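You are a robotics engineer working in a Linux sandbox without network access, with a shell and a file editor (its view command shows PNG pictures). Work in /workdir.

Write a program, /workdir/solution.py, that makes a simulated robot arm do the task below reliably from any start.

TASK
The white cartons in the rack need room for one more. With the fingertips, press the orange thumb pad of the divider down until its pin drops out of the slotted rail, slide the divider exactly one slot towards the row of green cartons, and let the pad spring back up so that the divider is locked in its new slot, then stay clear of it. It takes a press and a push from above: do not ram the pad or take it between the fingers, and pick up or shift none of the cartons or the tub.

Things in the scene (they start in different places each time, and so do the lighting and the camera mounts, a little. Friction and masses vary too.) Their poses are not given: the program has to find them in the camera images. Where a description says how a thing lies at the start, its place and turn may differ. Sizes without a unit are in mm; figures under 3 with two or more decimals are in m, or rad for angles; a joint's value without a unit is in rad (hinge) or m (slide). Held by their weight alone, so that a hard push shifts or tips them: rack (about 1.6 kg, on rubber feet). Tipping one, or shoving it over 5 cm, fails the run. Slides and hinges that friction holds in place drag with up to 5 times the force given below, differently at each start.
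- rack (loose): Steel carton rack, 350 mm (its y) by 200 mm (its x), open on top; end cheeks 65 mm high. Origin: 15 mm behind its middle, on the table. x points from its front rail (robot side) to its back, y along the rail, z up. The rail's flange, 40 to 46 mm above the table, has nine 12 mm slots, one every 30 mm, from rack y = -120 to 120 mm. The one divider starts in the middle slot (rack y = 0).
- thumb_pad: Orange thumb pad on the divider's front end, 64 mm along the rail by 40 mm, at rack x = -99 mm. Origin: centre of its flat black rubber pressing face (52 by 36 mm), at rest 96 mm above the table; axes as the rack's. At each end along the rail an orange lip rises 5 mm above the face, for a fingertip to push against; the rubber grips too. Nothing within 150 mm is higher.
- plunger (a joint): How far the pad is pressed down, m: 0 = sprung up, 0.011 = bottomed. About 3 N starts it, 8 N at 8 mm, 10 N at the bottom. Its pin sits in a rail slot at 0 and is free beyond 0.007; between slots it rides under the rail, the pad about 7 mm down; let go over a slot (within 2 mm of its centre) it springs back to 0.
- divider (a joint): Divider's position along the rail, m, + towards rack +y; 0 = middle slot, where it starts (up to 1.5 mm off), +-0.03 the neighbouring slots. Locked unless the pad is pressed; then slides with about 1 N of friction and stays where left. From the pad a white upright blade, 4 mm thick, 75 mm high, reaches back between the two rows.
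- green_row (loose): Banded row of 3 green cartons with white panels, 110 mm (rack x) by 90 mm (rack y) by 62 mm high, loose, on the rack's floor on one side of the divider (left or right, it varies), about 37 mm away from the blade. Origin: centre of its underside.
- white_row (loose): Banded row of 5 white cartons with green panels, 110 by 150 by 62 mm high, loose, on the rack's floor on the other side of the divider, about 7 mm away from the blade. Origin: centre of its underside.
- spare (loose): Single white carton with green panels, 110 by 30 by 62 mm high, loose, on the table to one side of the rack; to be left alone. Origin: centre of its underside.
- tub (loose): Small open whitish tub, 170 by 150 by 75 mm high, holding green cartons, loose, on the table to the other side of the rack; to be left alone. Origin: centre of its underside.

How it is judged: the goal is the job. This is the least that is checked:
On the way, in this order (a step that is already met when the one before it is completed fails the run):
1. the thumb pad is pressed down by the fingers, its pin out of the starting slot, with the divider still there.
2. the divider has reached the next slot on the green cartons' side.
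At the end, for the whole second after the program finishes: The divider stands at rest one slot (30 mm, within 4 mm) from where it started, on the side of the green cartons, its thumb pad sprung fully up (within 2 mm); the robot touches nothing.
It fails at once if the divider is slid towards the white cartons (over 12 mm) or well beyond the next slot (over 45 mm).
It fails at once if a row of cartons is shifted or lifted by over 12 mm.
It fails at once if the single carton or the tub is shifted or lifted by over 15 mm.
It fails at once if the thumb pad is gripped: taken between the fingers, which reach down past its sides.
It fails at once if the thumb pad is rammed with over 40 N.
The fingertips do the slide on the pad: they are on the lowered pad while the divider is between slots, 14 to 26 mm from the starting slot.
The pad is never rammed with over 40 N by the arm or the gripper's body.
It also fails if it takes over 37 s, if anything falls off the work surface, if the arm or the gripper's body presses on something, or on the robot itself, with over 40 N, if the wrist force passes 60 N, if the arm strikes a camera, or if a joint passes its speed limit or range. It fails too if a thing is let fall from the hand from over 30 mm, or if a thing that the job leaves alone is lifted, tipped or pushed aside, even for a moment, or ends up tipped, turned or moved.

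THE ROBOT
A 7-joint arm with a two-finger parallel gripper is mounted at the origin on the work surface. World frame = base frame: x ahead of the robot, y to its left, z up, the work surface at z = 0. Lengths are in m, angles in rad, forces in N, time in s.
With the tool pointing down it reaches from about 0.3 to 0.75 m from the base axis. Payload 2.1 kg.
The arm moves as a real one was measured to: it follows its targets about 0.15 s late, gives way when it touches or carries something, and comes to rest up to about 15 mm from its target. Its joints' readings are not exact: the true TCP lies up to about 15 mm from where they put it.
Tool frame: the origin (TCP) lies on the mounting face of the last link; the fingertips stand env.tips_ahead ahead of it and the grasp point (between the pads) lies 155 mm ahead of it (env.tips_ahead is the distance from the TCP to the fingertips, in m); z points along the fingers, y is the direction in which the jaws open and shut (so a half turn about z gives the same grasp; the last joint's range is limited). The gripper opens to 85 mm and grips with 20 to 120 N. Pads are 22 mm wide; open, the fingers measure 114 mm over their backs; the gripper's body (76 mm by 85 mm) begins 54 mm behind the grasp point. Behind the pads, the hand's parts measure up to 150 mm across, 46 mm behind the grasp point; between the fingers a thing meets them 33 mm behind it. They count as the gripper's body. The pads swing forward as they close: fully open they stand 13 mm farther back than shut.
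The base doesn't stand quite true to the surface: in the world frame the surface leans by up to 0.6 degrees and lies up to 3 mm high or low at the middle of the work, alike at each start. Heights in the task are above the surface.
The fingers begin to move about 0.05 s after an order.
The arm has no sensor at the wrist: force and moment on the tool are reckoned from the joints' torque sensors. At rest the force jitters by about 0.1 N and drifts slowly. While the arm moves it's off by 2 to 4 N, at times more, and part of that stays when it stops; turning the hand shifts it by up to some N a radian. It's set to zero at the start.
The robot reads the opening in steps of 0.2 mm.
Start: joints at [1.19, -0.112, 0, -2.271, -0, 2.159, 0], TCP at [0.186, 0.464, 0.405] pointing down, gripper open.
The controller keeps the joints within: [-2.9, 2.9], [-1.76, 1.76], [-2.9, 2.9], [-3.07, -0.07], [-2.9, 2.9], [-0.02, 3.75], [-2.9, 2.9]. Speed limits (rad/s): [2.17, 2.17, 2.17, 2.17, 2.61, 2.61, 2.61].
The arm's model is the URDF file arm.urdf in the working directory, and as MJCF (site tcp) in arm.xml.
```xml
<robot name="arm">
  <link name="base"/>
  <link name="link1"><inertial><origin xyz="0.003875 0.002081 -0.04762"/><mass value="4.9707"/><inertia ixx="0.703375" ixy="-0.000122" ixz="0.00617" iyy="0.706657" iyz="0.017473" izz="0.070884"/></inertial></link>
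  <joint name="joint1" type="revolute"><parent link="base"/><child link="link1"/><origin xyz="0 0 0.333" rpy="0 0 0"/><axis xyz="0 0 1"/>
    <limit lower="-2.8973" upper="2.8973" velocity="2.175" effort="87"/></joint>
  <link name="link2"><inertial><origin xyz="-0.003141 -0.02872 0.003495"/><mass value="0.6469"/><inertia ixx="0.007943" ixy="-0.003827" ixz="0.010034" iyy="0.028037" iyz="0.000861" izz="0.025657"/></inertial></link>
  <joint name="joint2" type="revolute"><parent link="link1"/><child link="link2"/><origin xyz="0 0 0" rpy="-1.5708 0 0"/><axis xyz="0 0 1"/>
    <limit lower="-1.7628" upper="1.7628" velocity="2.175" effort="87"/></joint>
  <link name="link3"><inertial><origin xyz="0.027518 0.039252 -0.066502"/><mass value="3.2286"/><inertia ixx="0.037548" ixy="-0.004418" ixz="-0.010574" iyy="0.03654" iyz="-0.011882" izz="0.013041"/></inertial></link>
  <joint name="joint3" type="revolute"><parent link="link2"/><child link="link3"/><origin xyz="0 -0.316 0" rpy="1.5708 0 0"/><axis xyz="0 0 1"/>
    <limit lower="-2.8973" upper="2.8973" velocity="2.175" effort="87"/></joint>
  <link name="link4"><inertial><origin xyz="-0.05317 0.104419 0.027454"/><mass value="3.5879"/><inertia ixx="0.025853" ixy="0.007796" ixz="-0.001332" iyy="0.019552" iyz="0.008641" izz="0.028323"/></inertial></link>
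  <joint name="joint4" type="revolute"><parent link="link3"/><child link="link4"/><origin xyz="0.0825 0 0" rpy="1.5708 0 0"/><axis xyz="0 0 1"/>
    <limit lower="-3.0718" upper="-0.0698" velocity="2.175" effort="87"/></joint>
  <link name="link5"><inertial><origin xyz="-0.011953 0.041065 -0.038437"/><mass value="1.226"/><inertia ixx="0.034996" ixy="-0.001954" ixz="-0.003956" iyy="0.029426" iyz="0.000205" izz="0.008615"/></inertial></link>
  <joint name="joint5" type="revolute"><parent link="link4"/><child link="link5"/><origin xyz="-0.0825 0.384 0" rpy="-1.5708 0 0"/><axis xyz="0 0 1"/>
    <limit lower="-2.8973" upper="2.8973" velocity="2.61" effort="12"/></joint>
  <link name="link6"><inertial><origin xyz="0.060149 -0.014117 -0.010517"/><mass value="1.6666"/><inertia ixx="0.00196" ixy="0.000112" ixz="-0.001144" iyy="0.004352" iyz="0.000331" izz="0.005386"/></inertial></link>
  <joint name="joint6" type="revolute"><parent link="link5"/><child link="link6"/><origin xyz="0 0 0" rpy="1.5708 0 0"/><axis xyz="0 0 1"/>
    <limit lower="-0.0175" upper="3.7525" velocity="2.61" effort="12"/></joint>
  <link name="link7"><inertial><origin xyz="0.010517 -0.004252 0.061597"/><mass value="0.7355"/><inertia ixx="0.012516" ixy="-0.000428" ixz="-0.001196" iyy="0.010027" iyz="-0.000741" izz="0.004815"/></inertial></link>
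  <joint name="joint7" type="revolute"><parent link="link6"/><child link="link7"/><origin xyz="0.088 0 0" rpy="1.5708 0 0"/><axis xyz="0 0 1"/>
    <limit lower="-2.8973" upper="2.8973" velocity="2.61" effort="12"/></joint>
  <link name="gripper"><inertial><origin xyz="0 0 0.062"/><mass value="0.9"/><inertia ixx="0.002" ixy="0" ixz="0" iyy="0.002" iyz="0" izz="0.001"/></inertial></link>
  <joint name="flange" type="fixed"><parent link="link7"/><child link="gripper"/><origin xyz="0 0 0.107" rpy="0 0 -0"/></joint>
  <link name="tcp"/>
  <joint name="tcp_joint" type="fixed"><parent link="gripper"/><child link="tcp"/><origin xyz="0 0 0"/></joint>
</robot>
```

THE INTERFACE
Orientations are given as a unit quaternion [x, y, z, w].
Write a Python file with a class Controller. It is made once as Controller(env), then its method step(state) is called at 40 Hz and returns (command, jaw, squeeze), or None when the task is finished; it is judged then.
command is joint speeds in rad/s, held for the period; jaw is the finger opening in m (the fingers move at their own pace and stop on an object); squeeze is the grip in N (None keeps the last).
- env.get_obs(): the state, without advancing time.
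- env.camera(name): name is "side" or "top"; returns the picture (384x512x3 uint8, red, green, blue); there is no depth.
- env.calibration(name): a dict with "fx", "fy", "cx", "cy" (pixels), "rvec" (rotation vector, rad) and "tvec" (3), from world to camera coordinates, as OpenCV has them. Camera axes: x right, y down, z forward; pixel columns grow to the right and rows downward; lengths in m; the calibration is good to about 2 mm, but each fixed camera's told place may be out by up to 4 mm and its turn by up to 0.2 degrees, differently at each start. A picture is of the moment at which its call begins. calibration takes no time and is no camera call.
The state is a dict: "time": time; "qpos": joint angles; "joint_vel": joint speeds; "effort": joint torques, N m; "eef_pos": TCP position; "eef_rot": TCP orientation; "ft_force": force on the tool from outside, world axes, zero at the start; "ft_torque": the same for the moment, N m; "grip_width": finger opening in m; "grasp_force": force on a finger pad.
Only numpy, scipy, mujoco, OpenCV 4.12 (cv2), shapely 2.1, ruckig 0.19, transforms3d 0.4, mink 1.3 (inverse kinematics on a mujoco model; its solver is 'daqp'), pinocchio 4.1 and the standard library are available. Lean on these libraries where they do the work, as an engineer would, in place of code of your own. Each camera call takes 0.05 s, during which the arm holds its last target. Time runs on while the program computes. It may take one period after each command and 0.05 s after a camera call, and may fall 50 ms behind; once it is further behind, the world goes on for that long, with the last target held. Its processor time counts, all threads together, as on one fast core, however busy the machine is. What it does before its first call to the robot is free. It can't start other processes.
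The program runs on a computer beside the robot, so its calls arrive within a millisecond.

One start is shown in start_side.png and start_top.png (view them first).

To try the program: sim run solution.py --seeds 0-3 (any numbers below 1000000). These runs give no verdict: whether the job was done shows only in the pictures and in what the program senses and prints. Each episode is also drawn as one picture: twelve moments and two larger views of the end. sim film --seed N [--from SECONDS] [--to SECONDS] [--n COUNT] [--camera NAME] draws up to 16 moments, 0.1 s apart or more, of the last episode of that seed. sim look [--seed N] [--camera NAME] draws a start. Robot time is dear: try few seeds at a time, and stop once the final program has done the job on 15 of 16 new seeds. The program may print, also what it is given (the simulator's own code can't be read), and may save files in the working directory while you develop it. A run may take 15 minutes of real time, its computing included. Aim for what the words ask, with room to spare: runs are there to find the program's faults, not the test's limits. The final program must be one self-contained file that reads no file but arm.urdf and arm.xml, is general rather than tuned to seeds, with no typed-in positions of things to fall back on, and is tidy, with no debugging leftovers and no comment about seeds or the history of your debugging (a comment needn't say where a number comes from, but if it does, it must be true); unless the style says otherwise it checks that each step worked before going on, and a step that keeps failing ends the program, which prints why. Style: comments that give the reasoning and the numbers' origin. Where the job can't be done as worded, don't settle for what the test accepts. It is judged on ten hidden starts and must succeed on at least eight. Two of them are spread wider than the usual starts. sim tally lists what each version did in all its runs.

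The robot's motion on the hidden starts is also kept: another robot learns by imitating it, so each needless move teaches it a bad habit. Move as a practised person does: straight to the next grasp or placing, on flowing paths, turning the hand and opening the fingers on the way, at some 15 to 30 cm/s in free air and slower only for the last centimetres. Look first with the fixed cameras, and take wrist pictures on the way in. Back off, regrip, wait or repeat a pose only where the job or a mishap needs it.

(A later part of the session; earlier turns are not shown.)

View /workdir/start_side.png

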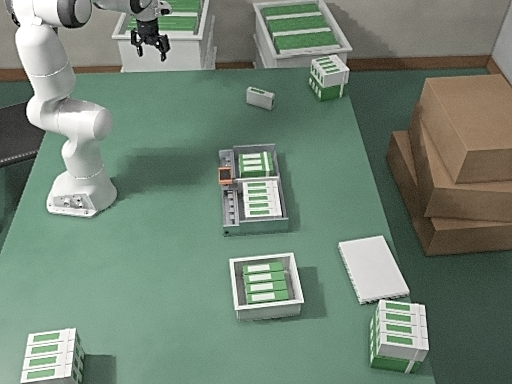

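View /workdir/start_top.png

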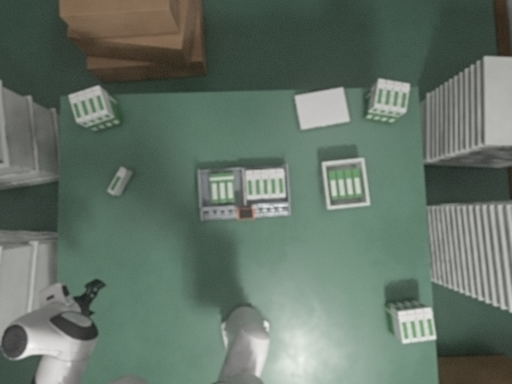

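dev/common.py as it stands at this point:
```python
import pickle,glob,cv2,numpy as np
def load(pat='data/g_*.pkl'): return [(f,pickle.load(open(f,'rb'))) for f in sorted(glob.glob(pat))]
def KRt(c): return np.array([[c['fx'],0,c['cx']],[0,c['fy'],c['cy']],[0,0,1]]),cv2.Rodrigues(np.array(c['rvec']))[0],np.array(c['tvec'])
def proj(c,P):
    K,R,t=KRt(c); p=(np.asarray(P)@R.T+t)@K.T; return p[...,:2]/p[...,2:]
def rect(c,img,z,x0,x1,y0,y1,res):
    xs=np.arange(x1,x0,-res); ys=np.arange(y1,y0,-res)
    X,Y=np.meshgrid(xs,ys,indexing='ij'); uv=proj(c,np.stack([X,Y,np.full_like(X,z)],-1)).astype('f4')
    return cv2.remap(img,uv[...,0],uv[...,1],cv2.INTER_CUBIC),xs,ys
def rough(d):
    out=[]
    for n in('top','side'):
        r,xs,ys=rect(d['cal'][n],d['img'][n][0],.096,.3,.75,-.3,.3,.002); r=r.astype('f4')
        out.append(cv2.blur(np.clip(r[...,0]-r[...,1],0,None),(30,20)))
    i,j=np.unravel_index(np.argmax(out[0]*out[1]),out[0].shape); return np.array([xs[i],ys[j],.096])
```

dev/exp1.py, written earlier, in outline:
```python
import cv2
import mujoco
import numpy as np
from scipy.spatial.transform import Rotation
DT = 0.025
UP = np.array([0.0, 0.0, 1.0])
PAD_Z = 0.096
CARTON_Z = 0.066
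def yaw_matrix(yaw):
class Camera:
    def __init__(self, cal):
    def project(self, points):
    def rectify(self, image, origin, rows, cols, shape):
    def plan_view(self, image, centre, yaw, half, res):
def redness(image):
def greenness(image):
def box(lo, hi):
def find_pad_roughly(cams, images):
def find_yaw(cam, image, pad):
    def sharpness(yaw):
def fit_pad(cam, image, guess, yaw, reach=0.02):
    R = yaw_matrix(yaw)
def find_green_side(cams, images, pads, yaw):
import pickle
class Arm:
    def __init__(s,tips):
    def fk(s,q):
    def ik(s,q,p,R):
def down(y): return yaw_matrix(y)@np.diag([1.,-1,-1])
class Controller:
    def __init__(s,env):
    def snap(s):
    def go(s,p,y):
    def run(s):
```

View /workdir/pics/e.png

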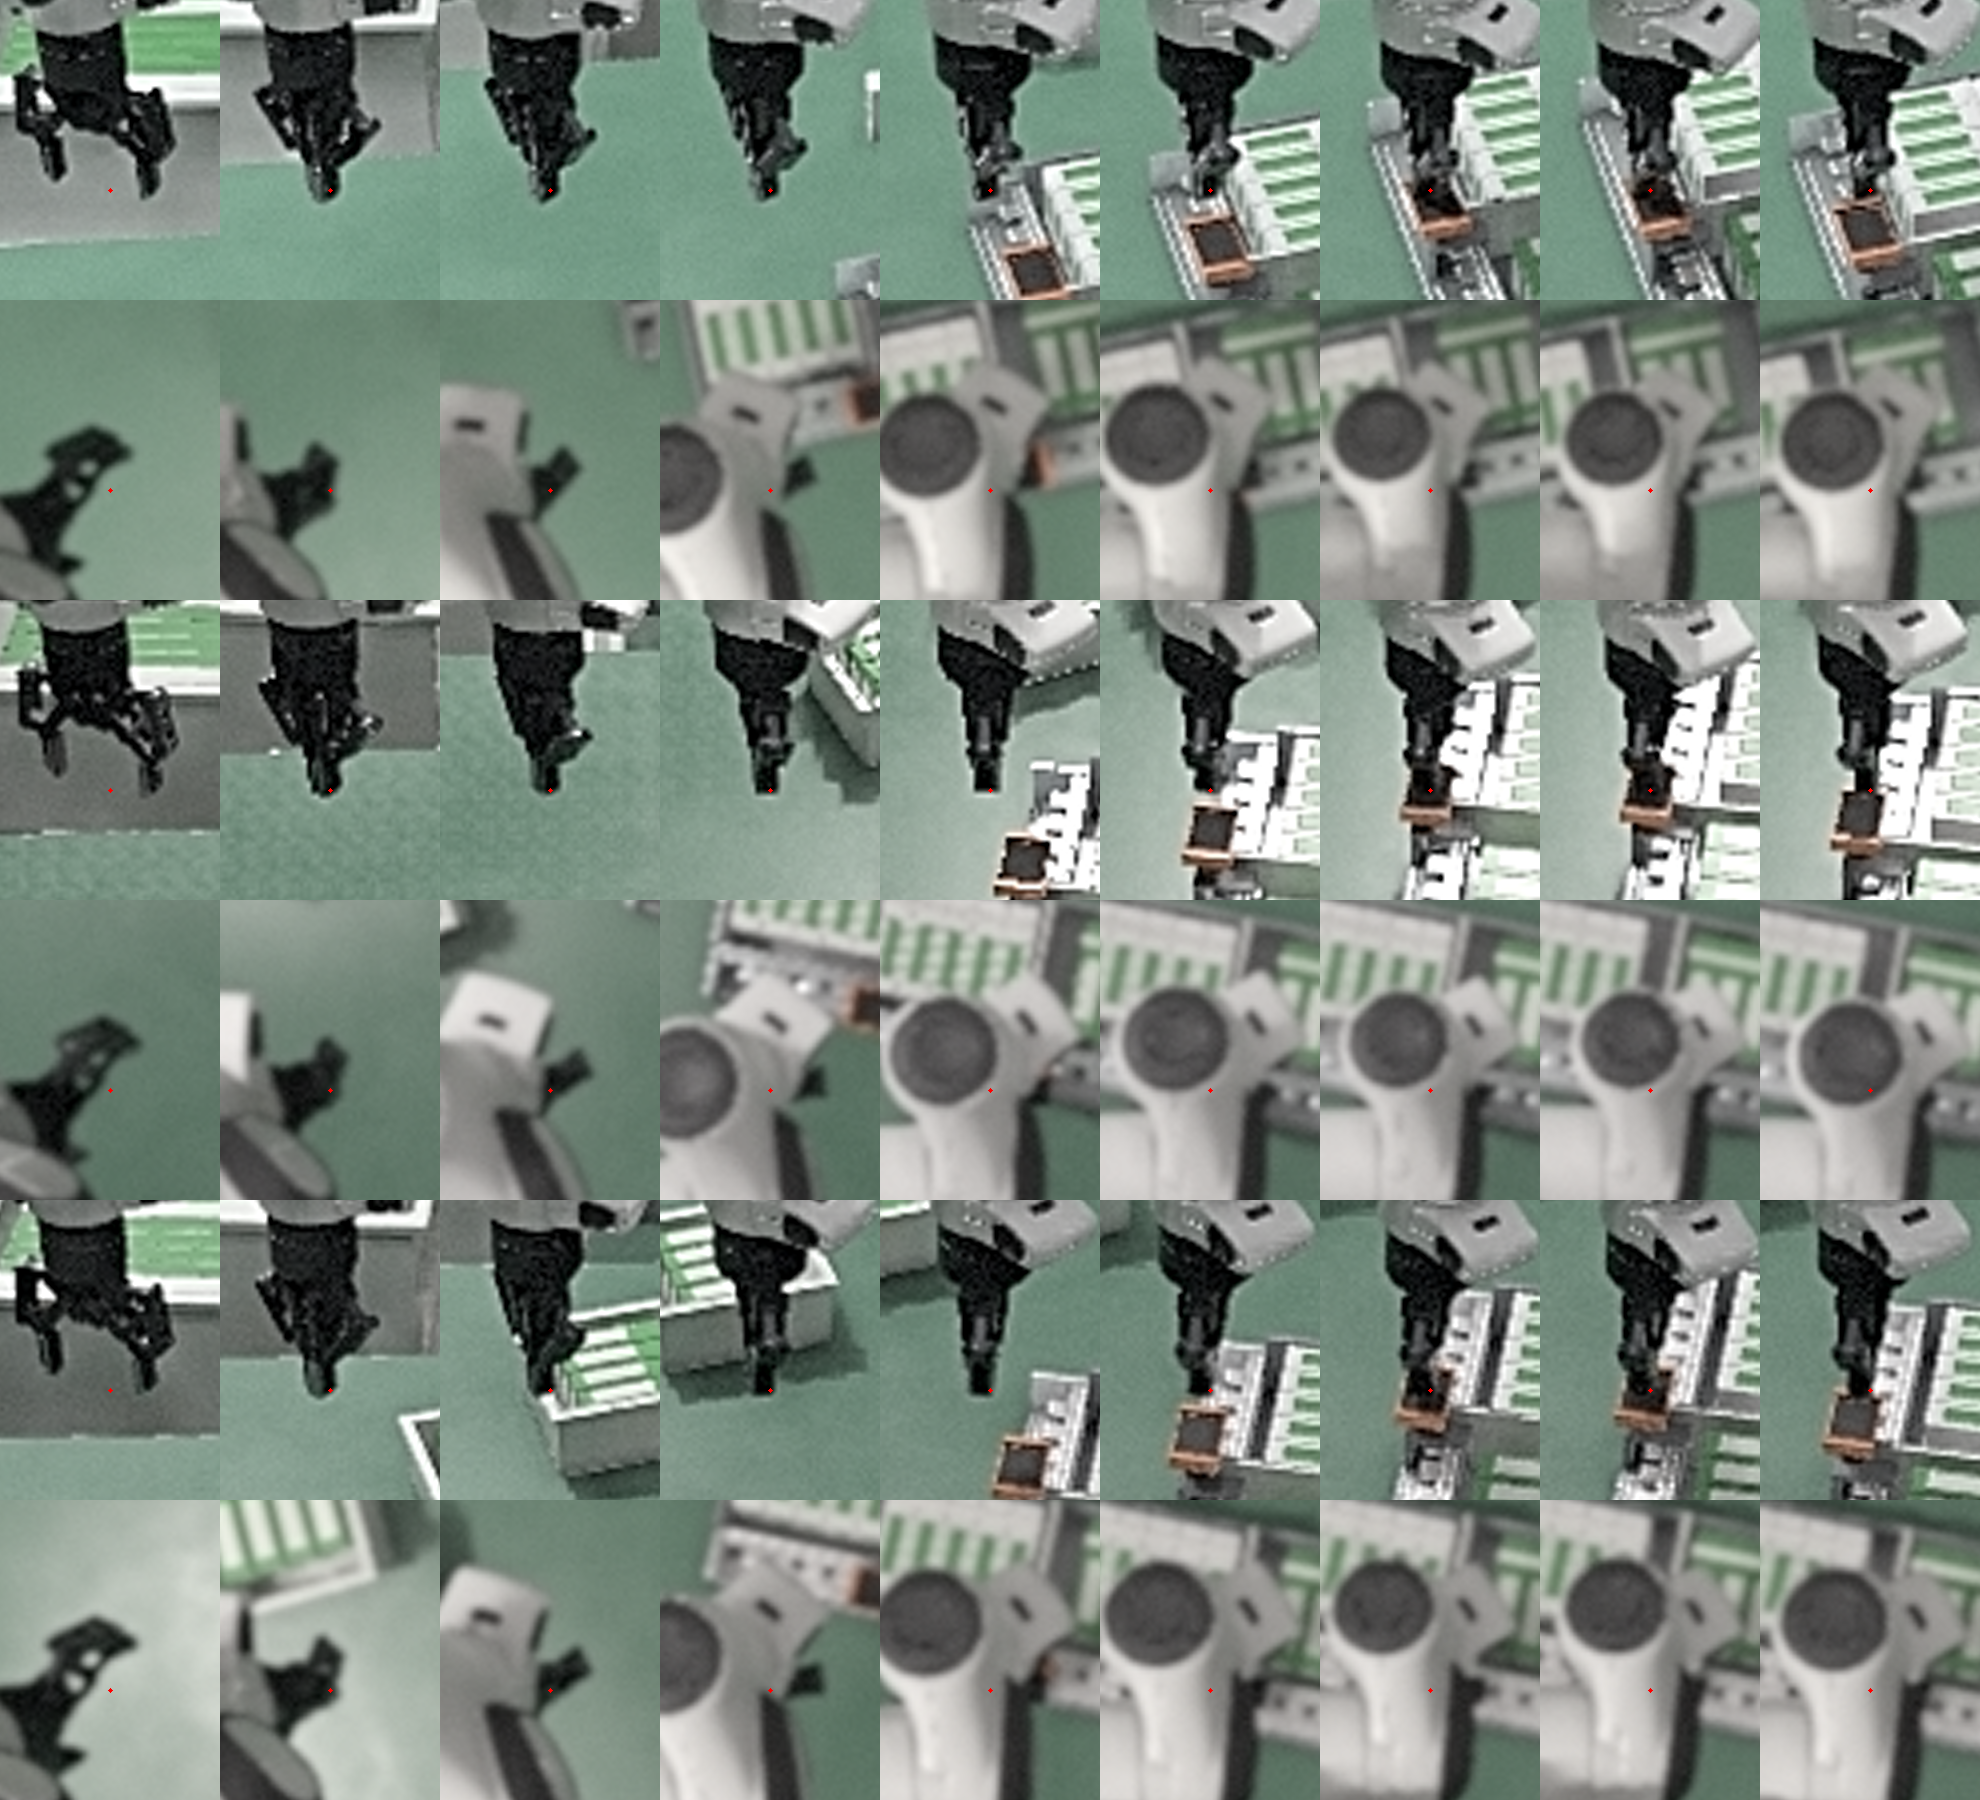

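```bash
cd /workdir; cat > dev/plot2.py <<'E'
import sys; sys.path.insert(0,'dev')
from common import load
from exp1 import *
np.set_printoptions(precision=1,suppress=True,linewidth=200)
A=Arm(.1734); rows=[]
for f,d in load('data/e_*.pkl'):
    I=d['info']; R=yaw_matrix(I['yaw']); pad=I['pads']['top']; print(f)
    for k,(ph,st,q) in enumerate(d['log']):
        if 9.85<st['time']<10.45: print(ph.ljust(8),'%.2f'%st['time'],(A.fk(st['qpos'])[0]-pad)@R*1e3,st['ft_force']@R)
    cam=Camera(d['cal']['side']); T=[]
    for n,ph,o,im in d['pics']:
        if n=='side' and ph in('','hover','pressed','slid','end'):
            p,s=fit_pad(cam,im,I['pads']['side']+(ph in('slid','end'))*.03*I['side']*R[:,1],I['yaw']); print(ph,(p-I['pads']['side'])@R*1e3,s)
            uv=cam.project(pad); s=8
            M=np.array([[s,0,130-s*uv[0]],[0,s,200-s*uv[1]]]); T.append(cv2.warpAffine(im,M,(380,400),flags=cv2.INTER_CUBIC)[...,::-1].copy())
    rows.append(np.hstack(T))
cv2.imwrite('pics/e.png',np.vstack(rows))
E
python3 dev/plot2.py
```

View /workdir/pics/e.png

```text
data/e_16045.pkl
up       9.88 [ -3.2 -27.9  -7.1] [-11.2   3.4   9.8]
up       9.90 [ -3.2 -28.   -6.8] [-11.9   3.4   9.2]
up       9.93 [ -3.2 -28.   -6.4] [-11.7   3.2   8.9]
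up       9.95 [ -3.2 -28.1  -5.9] [-11.6   2.9   8.3]
up       9.97 [ -3.2 -28.2  -5.3] [-11.3   2.8   7.7]
up       10.00 [ -3.1 -28.2  -4.7] [-11.3   2.7   7.4]
up       10.03 [ -3.1 -28.2  -3.9] [-11.    2.7   7.2]
up       10.05 [ -3.1 -28.3  -3.2] [-10.4   2.6   7.1]
up       10.07 [ -3.1 -28.3  -2.4] [-10.1   2.1   6.7]
up       10.10 [ -3.1 -28.3  -1.6] [-10.2   2.1   6. ]
up       10.12 [ -3.1 -28.3  -0.8] [-9.7  2.   5.8]
up       10.15 [ -3.  -28.3  -0.1] [-9.2  1.9  5.7]
up       10.18 [ -3.  -28.3   0.7] [-9.   1.9  5.1]
up       10.20 [ -3.  -28.4   1.4] [-8.5  1.8  4.3]
up       10.22 [ -2.9 -28.4   2. ] [-8.4  1.4  3.4]
up       10.25 [ -2.8 -28.4   2.7] [-8.4  1.4  3.1]
up       10.28 [ -2.6 -28.5   3.3] [-8.1  1.2  2.9]
up       10.30 [ -2.3 -28.5   4. ] [-4.6  0.6 -0.9]
up       10.32 [ -1.7 -28.7   4.7] [-4.9  0.5 -0. ]
up       10.35 [ -1.  -28.9   5.3] [-4.9  0.3 -0.2]
up       10.38 [ -0.2 -29.2   6. ] [-4.4  0.4 -0.4]
up       10.40 [  0.7 -29.4   6.6] [-4.6  0.4 -0.1]
up       10.43 [  1.4 -29.7   7.2] [-4.6  0.7  0.2]
 [0. 0. 0.] 0.9216678738594055
hover [0. 0. 0.] 0.9185777902603149
pressed [ -2. -10.   0.] 0.7659108638763428
slid [ -2.5 -37.    0. ] 0.772599995136261
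end [ -0.  -27.5   0. ] 0.9285711646080017
data/e_31547.pkl
up       9.88 [ -3.1 -27.5  -7.6] [-6.9 -0.3  8.7]
up       9.90 [ -3.  -27.5  -7.3] [-7.8 -0.5  8.7]
up       9.93 [ -3.  -27.5  -6.9] [-8.1 -0.9  8.2]
up       9.95 [ -3.  -27.5  -6.6] [-7.9 -0.6  7.9]
up       9.97 [ -2.9 -27.5  -6.1] [-7.8 -1.4  7.8]
up       10.00 [ -2.9 -27.5  -5.6] [-8.4 -1.2  7.6]
up       10.03 [ -2.9 -27.5  -5. ] [-8.2 -1.1  6.9]
up       10.05 [ -2.8 -27.5  -4.3] [-8.3 -1.2  6.8]
up       10.07 [ -2.6 -27.5  -3.7] [-8.4 -1.3  5.6]
up       10.10 [ -2.5 -27.5  -2.9] [-6.3 -1.5  3.5]
up       10.12 [ -2.2 -27.6  -2.3] [-1.8 -2.2 -0. ]
up       10.15 [ -1.9 -27.9  -1.7] [-3.3 -2.6  0.6]
up       10.18 [ -1.6 -28.3  -1.3] [-4.8 -2.5  2.4]
up       10.20 [ -1.3 -28.7  -0.8] [-6.2 -2.3  3. ]
up       10.22 [ -1.  -29.   -0.3] [-5.9 -2.1  3.4]
up       10.25 [ -0.7 -29.2   0.3] [-6.1 -2.6  2.9]
up       10.28 [ -0.4 -29.2   1. ] [-5.7 -2.4  2.5]
up       10.30 [ -0.  -29.1   1.8] [-5.  -2.7  2.2]
up       10.32 [  0.4 -29.1   2.6] [-4.5 -2.8  1.7]
up       10.35 [  0.7 -29.    3.4] [-4.  -2.4 -0.2]
up       10.38 [  1.2 -29.    4.3] [-1.9 -2.3 -1. ]
up       10.40 [  1.5 -28.9   5. ] [-2.  -2.1 -0.9]
up       10.43 [  1.8 -28.8   5.7] [-1.7 -2.2 -1.1]
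 [0. 0. 0.] 0.8038918375968933
hover [0. 0. 0.] 0.7953871488571167
pressed [  1.5 -10.5   0. ] 0.7572557330131531
slid [  2. -37.   0.] 0.7666348218917847
end [ -0. -28.   0.] 0.8013997673988342
data/e_99759.pkl
up       9.88 [ -3.7 -27.1  -6.2] [-0.1 -5.1  9.1]
up       9.90 [ -3.7 -27.2  -5.9] [-0.3 -5.1  9. ]
up       9.93 [ -3.7 -27.2  -5.4] [ 0.2 -5.4  9. ]
up       9.95 [ -3.7 -27.1  -4.9] [-0.1 -5.7  8.6]
up       9.97 [ -3.7 -27.1  -4.3] [-0.5 -6.2  8.2]
up       10.00 [ -3.7 -27.1  -3.7] [-0.5 -6.3  7.4]
up       10.03 [ -3.6 -27.1  -3. ] [-0.8 -6.1  6.2]
up       10.05 [ -3.5 -27.1  -2.3] [-0.7 -5.6  6.3]
up       10.07 [ -3.3 -27.2  -1.6] [ 4.6 -6.1  1. ]
up       10.10 [ -3.1 -27.4  -1.1] [ 4.9 -6.6  2.3]
up       10.12 [ -2.8 -27.9  -0.7] [ 3.7 -5.7  3.2]
up       10.15 [ -2.5 -28.3  -0.3] [ 1.9 -5.3  4.2]
up       10.18 [ -2.3 -28.6   0.1] [ 2.6 -5.4  4.1]
up       10.20 [ -2.  -28.9   0.6] [ 2.2 -5.9  3.6]
up       10.22 [ -1.8 -28.9   1.3] [ 2.6 -6.5  3.1]
up       10.25 [ -1.5 -29.    2. ] [ 3.  -6.5  3.2]
up       10.28 [ -1.1 -29.    2.8] [ 3.8 -7.2  2.6]
up       10.30 [ -0.8 -29.    3.7] [ 4.5 -6.8  2.4]
up       10.32 [ -0.4 -28.9   4.5] [ 7.6 -6.1  0.1]
up       10.35 [ -0.  -28.9   5.3] [ 7.4 -6.5 -0.1]
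up       10.38 [  0.3 -29.    6. ] [ 6.9 -6.3 -0.3]
up       10.40 [  0.5 -29.    6.7] [ 7.1 -6.  -0.3]
up       10.43 [  0.8 -29.    7.3] [ 7.1 -6.  -0.5]
 [0. 0. 0.] 0.8980001211166382
hover [0. 0. 0.] 0.8990352153778076
pressed [  2. -12.   0.] 0.8231644630432129
slid [  2.  -35.5   0. ] 0.7945795059204102
end [ -0.  -26.5   0. ] 0.8090257048606873
```

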